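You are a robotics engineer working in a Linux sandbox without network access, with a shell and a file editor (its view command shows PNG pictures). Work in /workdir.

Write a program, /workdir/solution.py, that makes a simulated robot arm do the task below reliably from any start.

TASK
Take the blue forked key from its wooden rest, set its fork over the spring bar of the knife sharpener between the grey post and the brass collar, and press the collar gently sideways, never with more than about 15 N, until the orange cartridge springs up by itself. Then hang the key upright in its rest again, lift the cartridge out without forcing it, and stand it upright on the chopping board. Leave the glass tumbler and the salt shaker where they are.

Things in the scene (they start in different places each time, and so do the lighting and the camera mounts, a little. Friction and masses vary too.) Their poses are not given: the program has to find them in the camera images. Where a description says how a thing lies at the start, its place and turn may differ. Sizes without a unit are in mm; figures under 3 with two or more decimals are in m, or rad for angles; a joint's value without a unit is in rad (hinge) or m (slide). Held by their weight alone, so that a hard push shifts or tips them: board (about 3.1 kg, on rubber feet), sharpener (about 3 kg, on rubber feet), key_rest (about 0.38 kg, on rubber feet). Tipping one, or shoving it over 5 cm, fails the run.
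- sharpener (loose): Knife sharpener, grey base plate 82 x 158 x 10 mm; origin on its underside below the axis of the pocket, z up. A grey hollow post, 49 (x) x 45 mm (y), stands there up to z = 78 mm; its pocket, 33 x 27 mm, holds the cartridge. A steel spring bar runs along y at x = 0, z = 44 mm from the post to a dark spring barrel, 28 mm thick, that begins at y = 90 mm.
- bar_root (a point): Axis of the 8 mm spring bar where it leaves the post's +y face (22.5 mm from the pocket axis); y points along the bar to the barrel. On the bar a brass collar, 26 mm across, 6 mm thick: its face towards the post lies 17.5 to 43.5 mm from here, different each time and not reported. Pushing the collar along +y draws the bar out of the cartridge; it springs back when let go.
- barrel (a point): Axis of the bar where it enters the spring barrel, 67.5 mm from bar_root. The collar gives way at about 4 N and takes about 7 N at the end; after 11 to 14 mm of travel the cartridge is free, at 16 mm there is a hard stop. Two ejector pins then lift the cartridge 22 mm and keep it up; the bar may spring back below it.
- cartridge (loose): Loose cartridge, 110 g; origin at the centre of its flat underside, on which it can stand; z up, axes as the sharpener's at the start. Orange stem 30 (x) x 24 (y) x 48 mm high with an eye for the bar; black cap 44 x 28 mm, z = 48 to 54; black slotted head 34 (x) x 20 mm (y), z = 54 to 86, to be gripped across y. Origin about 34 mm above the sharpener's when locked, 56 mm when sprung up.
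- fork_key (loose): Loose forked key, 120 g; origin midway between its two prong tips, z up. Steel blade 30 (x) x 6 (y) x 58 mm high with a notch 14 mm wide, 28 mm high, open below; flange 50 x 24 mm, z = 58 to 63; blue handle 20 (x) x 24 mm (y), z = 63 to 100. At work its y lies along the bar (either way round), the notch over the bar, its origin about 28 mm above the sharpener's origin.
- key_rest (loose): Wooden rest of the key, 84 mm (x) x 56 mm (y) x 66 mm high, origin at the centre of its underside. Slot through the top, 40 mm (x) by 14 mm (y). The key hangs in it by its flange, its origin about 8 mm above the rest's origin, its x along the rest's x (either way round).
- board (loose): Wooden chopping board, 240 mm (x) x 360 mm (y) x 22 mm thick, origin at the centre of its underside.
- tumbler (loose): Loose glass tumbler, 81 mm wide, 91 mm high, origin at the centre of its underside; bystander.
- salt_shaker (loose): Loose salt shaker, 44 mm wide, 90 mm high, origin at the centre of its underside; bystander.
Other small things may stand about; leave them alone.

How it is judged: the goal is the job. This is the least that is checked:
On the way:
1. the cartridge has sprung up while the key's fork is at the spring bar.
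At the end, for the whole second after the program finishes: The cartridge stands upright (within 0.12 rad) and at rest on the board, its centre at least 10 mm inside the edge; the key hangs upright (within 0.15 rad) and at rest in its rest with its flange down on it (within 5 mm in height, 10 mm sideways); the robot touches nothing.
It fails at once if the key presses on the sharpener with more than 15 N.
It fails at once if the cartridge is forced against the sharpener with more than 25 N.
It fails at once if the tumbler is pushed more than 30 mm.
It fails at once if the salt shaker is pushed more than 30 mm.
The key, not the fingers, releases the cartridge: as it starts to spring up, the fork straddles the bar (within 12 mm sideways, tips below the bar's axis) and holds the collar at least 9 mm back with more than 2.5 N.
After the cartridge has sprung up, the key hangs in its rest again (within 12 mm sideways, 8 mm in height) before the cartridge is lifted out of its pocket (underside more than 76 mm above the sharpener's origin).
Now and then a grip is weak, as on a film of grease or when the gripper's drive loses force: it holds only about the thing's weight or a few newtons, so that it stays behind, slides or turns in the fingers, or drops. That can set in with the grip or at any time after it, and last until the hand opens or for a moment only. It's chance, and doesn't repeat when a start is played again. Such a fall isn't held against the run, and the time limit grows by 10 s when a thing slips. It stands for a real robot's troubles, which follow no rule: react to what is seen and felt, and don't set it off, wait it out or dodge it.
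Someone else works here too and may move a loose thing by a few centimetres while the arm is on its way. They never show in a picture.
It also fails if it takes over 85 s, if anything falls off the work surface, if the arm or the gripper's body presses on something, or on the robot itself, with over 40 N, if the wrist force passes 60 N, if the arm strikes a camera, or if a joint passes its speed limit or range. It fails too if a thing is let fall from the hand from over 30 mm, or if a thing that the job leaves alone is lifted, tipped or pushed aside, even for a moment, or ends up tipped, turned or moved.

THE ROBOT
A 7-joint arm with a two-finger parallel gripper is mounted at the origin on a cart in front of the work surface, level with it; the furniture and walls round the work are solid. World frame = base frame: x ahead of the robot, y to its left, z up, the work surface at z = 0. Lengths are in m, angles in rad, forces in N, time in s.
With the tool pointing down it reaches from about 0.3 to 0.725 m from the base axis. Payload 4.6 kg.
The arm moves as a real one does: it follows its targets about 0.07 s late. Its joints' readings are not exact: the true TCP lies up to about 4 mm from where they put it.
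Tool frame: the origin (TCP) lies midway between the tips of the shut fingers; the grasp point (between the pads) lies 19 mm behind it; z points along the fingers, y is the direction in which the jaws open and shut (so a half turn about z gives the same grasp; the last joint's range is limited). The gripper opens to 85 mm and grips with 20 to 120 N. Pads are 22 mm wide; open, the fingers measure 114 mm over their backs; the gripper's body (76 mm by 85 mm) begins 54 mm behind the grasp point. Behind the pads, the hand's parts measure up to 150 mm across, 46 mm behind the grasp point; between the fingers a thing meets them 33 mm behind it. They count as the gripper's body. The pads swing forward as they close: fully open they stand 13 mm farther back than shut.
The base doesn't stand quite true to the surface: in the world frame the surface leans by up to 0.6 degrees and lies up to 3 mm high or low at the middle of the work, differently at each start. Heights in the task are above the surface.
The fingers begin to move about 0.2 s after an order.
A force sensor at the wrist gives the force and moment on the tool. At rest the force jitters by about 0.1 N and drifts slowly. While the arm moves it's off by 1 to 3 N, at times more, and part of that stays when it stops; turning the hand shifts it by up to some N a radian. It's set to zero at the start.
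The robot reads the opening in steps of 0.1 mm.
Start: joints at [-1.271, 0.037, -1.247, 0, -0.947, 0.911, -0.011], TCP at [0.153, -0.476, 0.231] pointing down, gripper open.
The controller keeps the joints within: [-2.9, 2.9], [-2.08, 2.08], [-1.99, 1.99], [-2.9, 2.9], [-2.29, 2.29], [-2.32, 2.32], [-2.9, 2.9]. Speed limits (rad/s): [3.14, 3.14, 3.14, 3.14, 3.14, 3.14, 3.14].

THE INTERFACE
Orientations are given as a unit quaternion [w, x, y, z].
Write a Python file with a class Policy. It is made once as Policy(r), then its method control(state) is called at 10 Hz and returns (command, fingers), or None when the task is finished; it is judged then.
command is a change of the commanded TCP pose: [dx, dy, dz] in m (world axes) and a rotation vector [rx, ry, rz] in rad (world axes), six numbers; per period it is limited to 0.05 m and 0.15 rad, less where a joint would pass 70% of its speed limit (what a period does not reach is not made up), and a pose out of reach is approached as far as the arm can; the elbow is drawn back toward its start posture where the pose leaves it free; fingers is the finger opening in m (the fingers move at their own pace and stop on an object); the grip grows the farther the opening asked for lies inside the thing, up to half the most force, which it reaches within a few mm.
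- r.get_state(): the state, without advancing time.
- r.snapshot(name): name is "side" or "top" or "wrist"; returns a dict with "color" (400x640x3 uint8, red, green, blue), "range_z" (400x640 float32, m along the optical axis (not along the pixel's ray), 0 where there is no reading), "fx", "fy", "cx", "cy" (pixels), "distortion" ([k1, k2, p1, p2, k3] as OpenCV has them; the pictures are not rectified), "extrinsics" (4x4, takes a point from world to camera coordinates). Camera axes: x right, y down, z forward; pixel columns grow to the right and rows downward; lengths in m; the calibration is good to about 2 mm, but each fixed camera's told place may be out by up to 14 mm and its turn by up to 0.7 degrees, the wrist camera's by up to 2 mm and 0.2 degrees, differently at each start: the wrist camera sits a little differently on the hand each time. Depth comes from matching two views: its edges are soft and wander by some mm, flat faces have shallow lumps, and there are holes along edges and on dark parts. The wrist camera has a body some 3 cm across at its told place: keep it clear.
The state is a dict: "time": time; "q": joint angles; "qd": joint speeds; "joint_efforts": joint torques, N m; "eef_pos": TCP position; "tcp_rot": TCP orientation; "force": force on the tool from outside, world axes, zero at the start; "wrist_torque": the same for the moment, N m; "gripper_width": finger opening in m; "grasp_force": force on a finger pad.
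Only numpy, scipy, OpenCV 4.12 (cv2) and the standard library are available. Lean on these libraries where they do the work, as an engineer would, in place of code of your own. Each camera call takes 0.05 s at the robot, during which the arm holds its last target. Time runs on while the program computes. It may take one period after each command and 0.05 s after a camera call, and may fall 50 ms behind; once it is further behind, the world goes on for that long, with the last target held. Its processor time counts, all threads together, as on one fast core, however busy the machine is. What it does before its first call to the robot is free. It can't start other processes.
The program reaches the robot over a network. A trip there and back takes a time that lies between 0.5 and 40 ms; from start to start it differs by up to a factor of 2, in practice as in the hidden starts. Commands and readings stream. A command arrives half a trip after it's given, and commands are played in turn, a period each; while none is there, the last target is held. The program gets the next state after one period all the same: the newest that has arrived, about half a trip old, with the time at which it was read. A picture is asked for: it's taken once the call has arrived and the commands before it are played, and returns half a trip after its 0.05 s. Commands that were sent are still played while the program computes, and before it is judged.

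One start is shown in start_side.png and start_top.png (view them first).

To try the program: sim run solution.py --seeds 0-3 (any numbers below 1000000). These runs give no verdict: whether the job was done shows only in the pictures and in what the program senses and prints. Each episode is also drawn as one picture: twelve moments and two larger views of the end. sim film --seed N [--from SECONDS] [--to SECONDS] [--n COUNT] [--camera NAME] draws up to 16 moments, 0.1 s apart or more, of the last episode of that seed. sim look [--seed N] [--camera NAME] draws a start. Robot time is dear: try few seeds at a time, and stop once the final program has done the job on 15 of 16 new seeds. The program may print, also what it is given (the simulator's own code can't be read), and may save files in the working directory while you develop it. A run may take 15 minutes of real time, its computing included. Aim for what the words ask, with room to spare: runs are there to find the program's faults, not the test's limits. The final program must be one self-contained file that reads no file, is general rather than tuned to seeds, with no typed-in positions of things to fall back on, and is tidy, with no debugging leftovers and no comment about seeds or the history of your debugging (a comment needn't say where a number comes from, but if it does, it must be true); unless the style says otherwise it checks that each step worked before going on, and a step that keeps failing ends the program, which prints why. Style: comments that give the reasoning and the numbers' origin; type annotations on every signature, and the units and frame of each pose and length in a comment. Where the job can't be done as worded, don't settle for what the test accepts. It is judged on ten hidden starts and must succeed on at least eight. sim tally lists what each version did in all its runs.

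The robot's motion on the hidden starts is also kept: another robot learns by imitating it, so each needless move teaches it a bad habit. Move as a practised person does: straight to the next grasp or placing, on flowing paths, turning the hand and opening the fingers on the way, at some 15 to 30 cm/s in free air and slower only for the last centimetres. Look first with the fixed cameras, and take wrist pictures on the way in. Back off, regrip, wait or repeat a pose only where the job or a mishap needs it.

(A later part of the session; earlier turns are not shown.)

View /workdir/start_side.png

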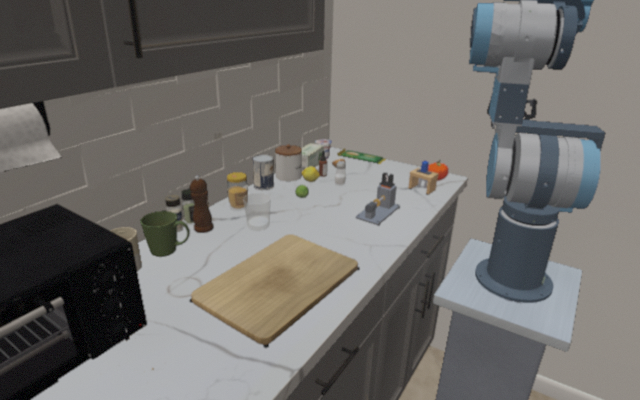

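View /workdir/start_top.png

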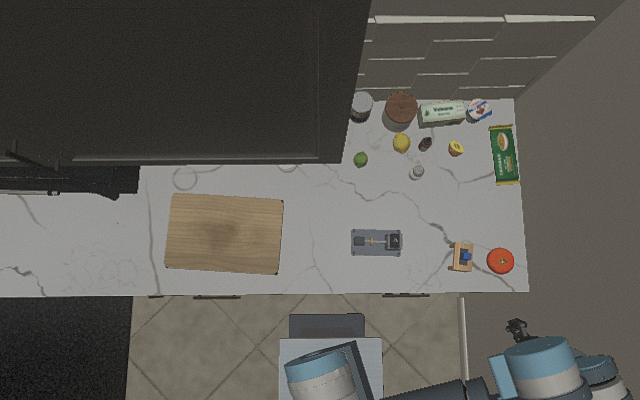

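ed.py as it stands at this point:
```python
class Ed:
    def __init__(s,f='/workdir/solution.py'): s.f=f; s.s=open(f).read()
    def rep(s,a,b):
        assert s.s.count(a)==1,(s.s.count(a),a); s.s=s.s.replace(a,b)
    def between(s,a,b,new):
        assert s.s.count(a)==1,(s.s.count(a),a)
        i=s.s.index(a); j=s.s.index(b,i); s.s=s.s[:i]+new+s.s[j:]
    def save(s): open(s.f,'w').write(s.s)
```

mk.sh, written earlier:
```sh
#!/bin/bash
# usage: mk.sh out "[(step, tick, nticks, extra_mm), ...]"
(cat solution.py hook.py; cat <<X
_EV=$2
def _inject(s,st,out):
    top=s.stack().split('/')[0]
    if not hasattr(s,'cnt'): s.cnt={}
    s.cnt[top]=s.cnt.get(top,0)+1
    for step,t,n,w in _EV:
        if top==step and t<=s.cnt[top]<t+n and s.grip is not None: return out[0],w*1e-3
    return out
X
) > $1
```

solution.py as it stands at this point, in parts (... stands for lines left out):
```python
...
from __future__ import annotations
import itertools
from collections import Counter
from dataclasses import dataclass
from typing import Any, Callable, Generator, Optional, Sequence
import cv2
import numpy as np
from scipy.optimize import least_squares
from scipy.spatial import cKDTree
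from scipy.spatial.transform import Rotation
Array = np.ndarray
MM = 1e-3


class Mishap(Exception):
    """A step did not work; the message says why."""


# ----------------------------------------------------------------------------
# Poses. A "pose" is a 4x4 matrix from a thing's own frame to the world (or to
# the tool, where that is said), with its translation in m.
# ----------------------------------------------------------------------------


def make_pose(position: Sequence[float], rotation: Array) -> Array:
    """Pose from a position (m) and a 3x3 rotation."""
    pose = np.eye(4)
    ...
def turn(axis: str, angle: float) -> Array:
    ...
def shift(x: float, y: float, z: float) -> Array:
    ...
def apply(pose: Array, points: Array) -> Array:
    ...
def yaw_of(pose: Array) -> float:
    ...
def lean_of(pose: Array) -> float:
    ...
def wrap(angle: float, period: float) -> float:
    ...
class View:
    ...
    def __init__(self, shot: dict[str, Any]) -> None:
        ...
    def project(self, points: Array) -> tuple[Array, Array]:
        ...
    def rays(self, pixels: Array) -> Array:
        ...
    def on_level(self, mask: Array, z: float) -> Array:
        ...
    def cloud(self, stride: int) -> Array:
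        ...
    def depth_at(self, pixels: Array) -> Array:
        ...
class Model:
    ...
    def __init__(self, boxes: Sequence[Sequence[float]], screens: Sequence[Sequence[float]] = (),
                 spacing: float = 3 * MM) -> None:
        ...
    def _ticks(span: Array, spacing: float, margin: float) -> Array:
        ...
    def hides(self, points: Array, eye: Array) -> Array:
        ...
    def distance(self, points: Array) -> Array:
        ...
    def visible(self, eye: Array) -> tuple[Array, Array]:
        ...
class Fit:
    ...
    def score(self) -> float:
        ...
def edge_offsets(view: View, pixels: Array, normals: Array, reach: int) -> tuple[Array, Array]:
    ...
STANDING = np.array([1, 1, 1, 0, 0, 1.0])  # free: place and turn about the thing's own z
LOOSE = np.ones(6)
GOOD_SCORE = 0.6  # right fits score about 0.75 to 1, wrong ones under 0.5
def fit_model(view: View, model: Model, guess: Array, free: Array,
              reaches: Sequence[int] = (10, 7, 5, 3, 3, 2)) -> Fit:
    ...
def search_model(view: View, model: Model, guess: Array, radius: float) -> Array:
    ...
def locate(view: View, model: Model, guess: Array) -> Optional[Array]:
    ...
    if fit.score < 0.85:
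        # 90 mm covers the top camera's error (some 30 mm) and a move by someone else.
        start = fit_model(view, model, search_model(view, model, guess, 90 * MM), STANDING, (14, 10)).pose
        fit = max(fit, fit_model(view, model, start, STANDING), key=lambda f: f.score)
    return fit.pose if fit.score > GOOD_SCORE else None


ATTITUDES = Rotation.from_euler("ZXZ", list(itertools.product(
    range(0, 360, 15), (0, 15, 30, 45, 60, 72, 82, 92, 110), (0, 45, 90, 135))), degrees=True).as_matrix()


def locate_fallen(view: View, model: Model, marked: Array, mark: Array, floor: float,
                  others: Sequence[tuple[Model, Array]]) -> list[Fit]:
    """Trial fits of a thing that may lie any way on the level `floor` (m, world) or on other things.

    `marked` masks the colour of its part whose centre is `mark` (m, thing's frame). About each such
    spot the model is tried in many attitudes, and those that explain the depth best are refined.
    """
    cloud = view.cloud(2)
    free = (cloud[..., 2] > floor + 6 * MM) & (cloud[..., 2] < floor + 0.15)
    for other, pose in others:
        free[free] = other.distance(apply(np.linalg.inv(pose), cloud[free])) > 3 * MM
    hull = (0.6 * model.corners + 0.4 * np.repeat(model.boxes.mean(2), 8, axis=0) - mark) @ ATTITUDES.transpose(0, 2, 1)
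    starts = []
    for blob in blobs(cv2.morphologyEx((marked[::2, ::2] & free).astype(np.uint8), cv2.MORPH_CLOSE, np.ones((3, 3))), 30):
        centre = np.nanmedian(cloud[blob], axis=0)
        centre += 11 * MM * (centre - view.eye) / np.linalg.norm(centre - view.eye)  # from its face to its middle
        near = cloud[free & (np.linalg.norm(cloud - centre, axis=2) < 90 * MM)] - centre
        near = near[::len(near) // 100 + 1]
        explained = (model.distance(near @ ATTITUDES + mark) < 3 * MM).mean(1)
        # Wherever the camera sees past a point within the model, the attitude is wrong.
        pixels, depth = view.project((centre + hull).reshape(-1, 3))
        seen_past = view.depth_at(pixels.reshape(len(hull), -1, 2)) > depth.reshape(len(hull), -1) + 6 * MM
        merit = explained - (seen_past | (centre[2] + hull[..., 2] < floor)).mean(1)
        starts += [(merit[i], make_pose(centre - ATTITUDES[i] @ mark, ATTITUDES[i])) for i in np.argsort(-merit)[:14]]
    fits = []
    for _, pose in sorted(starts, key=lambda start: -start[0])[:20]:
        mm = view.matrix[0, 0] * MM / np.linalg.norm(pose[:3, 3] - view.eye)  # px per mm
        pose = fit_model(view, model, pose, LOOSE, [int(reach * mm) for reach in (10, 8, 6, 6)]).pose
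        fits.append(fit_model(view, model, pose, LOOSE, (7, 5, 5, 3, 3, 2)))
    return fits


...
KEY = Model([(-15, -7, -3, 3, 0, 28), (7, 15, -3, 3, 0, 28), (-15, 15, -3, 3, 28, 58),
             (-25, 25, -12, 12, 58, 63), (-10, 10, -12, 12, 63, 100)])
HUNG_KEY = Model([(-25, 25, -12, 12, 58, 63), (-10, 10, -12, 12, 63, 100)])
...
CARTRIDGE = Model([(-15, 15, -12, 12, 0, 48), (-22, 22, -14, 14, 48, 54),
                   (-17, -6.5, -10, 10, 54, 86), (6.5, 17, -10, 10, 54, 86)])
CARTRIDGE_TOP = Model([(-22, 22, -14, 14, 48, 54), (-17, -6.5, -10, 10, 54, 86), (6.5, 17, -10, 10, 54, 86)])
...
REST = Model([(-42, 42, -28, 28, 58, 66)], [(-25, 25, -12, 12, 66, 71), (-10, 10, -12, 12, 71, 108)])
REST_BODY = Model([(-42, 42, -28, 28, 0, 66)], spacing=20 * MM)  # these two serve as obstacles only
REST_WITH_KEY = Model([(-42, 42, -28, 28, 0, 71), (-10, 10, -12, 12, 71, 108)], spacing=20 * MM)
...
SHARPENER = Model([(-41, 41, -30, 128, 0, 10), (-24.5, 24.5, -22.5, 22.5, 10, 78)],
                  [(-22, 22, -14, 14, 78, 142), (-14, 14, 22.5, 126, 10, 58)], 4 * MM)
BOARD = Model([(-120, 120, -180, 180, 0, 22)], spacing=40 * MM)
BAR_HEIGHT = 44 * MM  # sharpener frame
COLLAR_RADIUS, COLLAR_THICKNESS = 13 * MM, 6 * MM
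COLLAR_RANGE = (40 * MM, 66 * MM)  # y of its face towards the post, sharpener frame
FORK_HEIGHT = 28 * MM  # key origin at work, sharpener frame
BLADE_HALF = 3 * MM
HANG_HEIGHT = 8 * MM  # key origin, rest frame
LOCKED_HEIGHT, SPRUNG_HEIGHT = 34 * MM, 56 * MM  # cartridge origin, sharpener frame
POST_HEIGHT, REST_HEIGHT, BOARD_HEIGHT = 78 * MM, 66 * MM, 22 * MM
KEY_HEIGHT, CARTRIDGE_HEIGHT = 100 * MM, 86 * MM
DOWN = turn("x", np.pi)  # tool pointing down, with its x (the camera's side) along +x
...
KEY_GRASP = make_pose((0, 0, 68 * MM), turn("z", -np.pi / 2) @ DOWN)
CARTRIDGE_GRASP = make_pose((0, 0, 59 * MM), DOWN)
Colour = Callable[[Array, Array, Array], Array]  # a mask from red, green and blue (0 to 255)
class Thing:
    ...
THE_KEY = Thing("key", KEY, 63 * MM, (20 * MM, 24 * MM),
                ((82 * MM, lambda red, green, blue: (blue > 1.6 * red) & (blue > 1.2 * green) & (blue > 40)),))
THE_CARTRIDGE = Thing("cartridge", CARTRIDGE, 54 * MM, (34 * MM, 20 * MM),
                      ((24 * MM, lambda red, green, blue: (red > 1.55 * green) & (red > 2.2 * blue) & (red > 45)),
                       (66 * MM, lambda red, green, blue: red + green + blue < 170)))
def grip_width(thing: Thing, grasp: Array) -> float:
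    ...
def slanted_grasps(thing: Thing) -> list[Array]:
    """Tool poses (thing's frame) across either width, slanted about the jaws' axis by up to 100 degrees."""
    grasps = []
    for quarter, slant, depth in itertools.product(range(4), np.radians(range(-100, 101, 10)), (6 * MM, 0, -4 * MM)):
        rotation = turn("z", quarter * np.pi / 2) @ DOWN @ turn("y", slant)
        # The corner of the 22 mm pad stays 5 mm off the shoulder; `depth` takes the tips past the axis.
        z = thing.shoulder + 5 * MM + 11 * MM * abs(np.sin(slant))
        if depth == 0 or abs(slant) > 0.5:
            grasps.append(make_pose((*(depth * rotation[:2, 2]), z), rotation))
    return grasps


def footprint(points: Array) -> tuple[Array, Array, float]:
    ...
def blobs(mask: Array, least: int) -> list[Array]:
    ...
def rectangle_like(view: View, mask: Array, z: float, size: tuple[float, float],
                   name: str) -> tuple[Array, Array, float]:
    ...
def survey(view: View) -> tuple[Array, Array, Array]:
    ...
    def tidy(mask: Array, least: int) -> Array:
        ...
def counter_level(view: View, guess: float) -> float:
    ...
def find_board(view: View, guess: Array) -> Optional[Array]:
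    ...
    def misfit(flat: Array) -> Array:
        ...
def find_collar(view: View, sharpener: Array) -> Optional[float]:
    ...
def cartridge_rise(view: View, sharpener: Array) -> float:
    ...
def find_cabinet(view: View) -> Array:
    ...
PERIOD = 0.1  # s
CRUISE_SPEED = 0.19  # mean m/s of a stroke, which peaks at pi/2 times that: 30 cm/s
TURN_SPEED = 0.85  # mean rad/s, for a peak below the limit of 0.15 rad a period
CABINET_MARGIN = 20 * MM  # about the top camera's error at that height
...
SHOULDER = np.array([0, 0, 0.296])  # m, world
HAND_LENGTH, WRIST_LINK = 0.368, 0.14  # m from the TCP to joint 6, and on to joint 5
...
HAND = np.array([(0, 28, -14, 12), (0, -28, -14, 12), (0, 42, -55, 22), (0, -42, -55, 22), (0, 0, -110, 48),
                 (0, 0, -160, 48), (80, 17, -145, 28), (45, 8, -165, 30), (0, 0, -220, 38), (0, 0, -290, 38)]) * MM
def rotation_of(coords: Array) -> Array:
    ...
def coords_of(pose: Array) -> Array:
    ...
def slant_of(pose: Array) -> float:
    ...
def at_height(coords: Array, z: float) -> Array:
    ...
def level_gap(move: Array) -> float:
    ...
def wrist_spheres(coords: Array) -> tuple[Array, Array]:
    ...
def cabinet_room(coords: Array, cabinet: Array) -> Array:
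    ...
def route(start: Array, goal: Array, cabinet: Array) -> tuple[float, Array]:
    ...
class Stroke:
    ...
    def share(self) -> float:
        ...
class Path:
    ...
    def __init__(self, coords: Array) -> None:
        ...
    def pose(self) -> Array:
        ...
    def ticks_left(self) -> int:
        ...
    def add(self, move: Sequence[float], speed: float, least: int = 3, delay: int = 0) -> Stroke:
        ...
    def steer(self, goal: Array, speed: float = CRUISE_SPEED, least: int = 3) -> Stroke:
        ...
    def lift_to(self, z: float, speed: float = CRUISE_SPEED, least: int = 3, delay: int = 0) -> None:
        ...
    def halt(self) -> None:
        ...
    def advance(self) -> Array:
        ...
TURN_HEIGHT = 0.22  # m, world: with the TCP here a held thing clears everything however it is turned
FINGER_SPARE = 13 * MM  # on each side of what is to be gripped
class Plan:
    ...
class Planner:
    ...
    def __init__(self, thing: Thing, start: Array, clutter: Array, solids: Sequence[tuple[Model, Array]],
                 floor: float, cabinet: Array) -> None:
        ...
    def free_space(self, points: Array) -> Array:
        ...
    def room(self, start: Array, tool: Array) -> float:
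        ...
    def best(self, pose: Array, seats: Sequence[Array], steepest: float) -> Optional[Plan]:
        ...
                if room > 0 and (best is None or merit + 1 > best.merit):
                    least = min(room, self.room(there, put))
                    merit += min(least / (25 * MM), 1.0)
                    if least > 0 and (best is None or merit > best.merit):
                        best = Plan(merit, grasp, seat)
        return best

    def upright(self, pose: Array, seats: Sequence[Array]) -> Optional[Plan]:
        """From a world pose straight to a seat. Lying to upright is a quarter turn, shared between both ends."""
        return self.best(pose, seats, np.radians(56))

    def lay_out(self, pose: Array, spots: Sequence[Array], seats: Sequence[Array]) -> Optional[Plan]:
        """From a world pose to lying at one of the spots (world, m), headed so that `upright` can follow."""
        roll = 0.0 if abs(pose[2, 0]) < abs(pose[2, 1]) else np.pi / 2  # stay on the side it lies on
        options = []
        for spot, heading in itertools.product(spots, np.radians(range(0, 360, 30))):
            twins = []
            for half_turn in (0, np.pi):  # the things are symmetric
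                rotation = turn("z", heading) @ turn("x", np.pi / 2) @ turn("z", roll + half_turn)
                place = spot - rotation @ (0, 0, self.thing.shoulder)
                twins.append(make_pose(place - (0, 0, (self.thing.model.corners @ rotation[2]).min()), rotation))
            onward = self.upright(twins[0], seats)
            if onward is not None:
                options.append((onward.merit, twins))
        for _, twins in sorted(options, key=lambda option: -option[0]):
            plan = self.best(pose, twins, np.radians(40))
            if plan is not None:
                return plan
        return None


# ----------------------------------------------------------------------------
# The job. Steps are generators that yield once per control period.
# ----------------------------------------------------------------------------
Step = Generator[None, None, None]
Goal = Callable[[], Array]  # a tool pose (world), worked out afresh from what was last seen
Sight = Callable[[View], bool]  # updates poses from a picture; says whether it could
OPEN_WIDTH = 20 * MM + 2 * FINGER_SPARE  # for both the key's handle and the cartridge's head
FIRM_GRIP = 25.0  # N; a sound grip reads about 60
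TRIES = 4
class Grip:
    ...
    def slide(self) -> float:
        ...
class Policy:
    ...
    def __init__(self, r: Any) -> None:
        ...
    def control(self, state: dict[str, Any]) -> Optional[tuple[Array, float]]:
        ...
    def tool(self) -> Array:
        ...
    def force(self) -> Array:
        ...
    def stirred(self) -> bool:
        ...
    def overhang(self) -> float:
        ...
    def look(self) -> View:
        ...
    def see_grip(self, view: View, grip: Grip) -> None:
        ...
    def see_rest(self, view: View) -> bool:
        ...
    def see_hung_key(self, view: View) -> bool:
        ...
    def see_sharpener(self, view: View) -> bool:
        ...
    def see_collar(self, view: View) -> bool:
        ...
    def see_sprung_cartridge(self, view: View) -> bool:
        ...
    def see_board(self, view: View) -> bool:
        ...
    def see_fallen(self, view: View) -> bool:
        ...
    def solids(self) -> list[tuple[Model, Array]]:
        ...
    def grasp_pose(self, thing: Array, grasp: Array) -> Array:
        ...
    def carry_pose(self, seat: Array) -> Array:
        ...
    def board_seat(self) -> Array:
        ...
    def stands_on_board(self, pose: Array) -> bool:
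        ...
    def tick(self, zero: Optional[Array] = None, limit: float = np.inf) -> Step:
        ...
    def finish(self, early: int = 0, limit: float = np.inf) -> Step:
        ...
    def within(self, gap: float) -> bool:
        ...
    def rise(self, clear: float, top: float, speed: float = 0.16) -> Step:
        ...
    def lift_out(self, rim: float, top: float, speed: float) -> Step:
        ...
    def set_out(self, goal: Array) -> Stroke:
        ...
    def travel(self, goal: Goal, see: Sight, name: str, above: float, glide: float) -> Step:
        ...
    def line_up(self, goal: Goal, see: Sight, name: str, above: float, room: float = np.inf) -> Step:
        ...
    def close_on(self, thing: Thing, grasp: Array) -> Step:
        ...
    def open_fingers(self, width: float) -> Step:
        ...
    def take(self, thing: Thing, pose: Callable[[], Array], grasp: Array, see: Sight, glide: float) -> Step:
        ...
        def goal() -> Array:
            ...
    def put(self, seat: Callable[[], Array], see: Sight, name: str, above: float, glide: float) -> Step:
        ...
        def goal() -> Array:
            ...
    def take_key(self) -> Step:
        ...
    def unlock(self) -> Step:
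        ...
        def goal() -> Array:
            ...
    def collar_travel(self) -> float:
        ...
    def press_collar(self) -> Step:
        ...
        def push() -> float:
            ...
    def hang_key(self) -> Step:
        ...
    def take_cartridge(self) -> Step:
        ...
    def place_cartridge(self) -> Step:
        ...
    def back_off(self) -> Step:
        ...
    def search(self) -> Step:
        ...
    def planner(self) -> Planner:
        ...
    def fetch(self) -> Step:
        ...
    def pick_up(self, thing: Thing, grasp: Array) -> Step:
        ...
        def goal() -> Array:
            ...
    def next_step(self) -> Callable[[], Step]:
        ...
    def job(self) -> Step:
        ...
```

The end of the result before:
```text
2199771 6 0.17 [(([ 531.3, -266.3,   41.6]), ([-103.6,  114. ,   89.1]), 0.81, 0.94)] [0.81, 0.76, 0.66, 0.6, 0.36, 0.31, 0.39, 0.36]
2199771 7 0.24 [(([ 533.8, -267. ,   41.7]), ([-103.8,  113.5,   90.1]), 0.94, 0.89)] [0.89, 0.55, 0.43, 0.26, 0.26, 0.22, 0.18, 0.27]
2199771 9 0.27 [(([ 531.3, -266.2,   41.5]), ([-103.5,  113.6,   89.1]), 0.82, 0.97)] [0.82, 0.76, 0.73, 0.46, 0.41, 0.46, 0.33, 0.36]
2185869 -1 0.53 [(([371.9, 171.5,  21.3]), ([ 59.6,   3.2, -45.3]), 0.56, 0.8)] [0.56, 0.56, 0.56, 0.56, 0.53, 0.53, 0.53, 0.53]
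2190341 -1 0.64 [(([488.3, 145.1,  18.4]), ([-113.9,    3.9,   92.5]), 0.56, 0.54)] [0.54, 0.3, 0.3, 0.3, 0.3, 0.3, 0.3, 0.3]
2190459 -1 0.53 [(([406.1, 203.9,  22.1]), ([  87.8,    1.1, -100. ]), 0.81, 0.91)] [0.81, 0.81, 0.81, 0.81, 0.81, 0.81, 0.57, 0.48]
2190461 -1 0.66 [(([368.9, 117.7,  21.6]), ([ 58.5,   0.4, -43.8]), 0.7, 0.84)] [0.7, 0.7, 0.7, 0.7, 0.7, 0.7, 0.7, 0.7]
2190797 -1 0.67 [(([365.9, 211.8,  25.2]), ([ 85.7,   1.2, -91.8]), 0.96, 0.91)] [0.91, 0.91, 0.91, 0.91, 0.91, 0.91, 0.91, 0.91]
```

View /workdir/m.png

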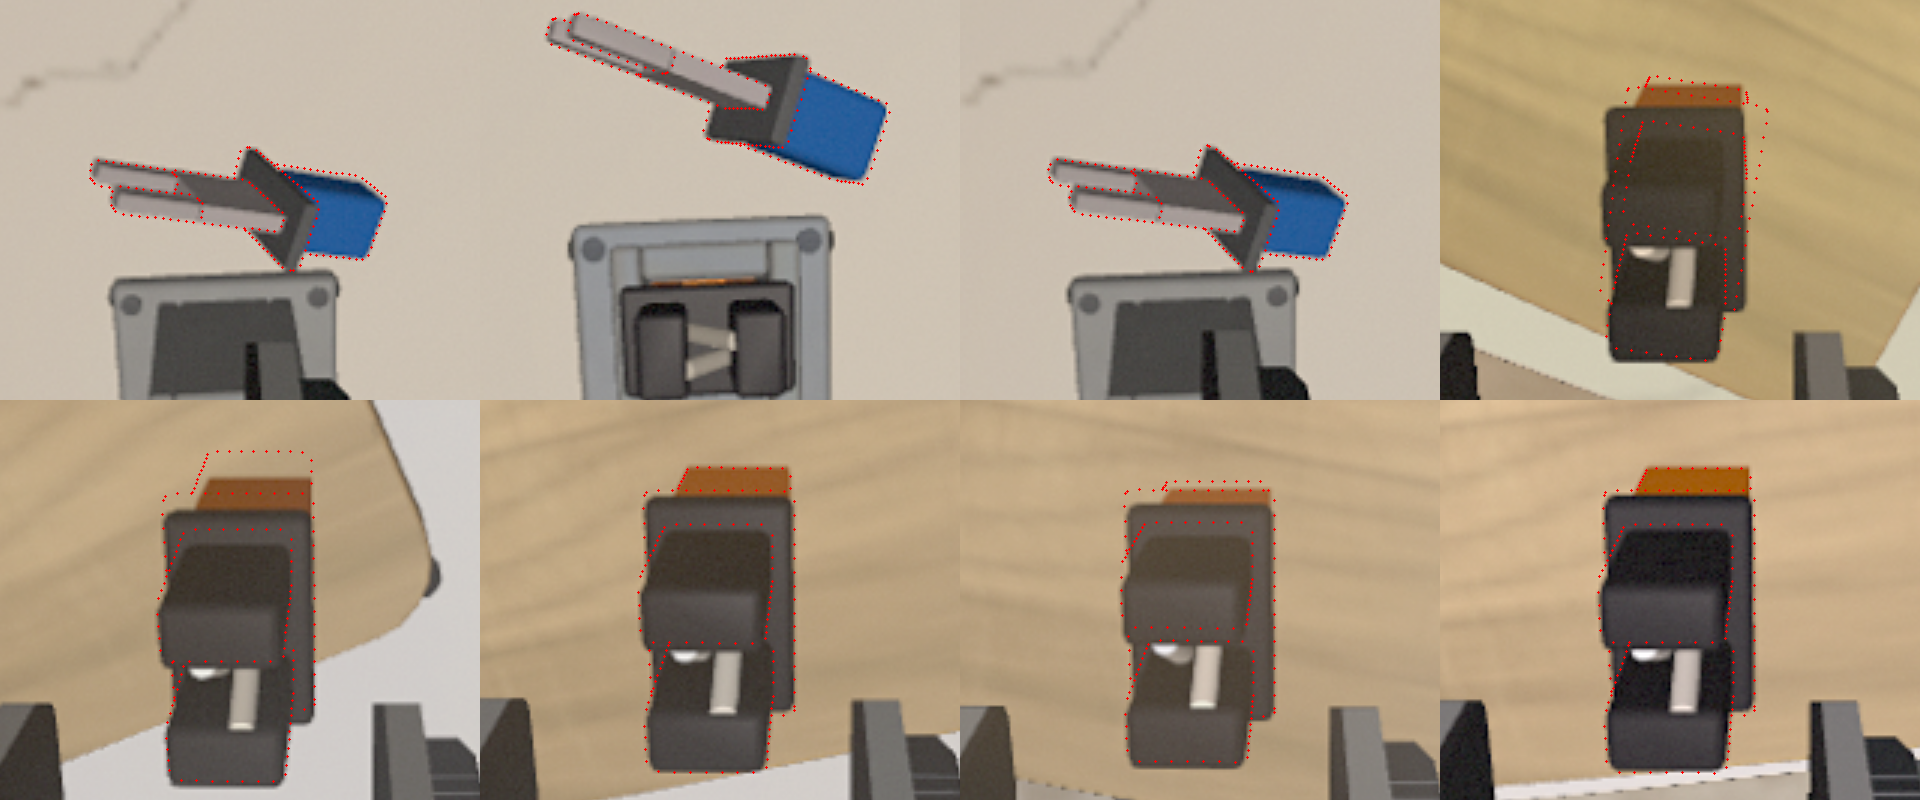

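```bash
cd /workdir; python3 - <<'E'
from ed import Ed
e=Ed()
e.between("ATTITUDES = ","def locate_fallen",'''# Heading, lean and roll; 80 and 112 degrees are the leans of a key that rocks on its flange.
ATTITUDES = Rotation.from_euler("ZXZ", [
    angles for angles in itertools.product(range(0, 360, 15), (0, 15, 30, 45, 60, 70, 80, 90, 100, 112), (0, 45, 90, 135))
    if angles[1] > 0 or (angles[0] < 180 and angles[2] == 0)], degrees=True).as_matrix()


''')
e.rep('''        fits.append(fit_model(view, model, pose, LOOSE, (7, 5, 5, 3, 3, 2)))
    return fits''','''        fits.append(fit_model(view, model, pose, LOOSE, (7, 5, 5, 3)))
    return [fit_model(view, model, fit.pose, LOOSE) for fit in sorted(fits, key=lambda f: -f.outline - f.faces)[:5]]''')
e.between("    def upright(self","# ------------------------------------------",'''    def upright(self, pose: Array, seats: Sequence[Array]) -> Optional[Plan]:
        """From a world pose straight to a seat: the turn from lying to upright is shared between both ends."""
        return self.best(pose, seats, np.radians(63))

    def lay_out(self, pose: Array, spots: Sequence[Array], seats: Sequence[Array]) -> Optional[Plan]:
        """From a world pose to lying likewise at one of the spots (world, m), headed so that `upright` can follow."""
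        options = []
        for spot, heading in itertools.product(spots, np.radians(range(0, 360, 30))):
            rotation = turn("z", heading) @ pose[:3, :3]
            place = np.r_[spot[:2] - self.thing.shoulder * rotation[:2, 2],
                          spot[2] - (self.thing.model.corners @ rotation[2]).min()]
            onward = self.upright(make_pose(place, rotation), seats)
            if onward is not None:
                options.append((onward.merit, make_pose(place, rotation)))
        for _, lying in sorted(options, key=lambda option: -option[0]):
            plan = self.best(pose, [lying], np.radians(45))
            if plan is not None:
                return plan
        return None


''')
e.rep("range(-100, 101, 10)","range(-110, 111, 10)"); e.rep("up to 100 degrees","up to 110 degrees")
e.save()
E
./mk.sh dev.py "[('unlock',5,3,23),('place_cartridge',8,3,23)]"; sim run dev.py --seeds 3,8
```

```text
seed 3: stopped at 53.65 s: the program stopped with an error, or used up its computing time (53.65 s, 1.1 s of it while the program computed)
  peaks (forces smoothed over 0.04 s; joint_speed as a share of its limit): {'wrist_N': 12.68, 'joint_speed': 0.35}; upsets: ['board was moved 25 mm at 14.7 s']
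  printed:
    Traceback (most recent call last):
      File "/workdir/dev.py", line 1434, in _c1
        out=_c0(s,st)
      File "/workdir/dev.py", line 1429, in control
        l=s.log[-1]; _pk.dump(([dict(l,fits=[(n,f.pose,f.outline,f.faces) for n,f in l['fits']])],s.pics[s.np:]),s.fh); s.np=len(s.pics); s.fh.flush()
                     ~~~~~~~~^^^^^^^^^^^^^^^^^^^^^^^^^^^^^^^^^^^^^^^^^^^^^^^^^^^^^^^^^^^^^^^^^^^^^^^^^^^^^^^^^^^^^^^^^
    OSError: [Errno 27] File too large
    data/run_2202502_2294.pk
    4.4 s, unlock: the key has slipped too far to press with
    4.8 s, back_off: the key slid out of the fingers
    51.2 s, place_cartridge: the cartridge slid out of the fingers
    53.6 s, fetch: the cartridge is nowhere to be seen
seed 8: ran (23.71 s, 0.28 s of it while the program computed)
  peaks (forces smoothed over 0.04 s; joint_speed as a share of its limit): {'wrist_N': 11.48, 'joint_speed': 0.34}
  printed:
    data/run_2202504_2295.pk
    4.1 s, unlock: the key has slipped too far to press with
    4.5 s, back_off: the key slid out of the fingers
    15.2 s, hang_key: cannot line up with the key rest
    17.6 s, hang_key: cannot line up with the key rest
    19.9 s, hang_key: cannot line up with the key rest
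    Stopped: hang_key failed 4 times; last: cannot line up with the key rest
    placed False squint -3.4 collar 40.0 room 55 pics 31
    {'take_key': (2.8, 12.2), 'unlock': (0.7, 4.1), 'back_off': (3.7, 5.3), 'fetch': (5.9, 6.6), 'hang_key': (6.2, 9.6), '': (0.1, 0.0)}
    WEAK (4.1, 0) (4.4, 0) 3
seed 3 drawn, picture: /workdir/pics/film_21_3.png
seed 8 drawn, picture: /workdir/pics/film_21_8.png
2 run
```

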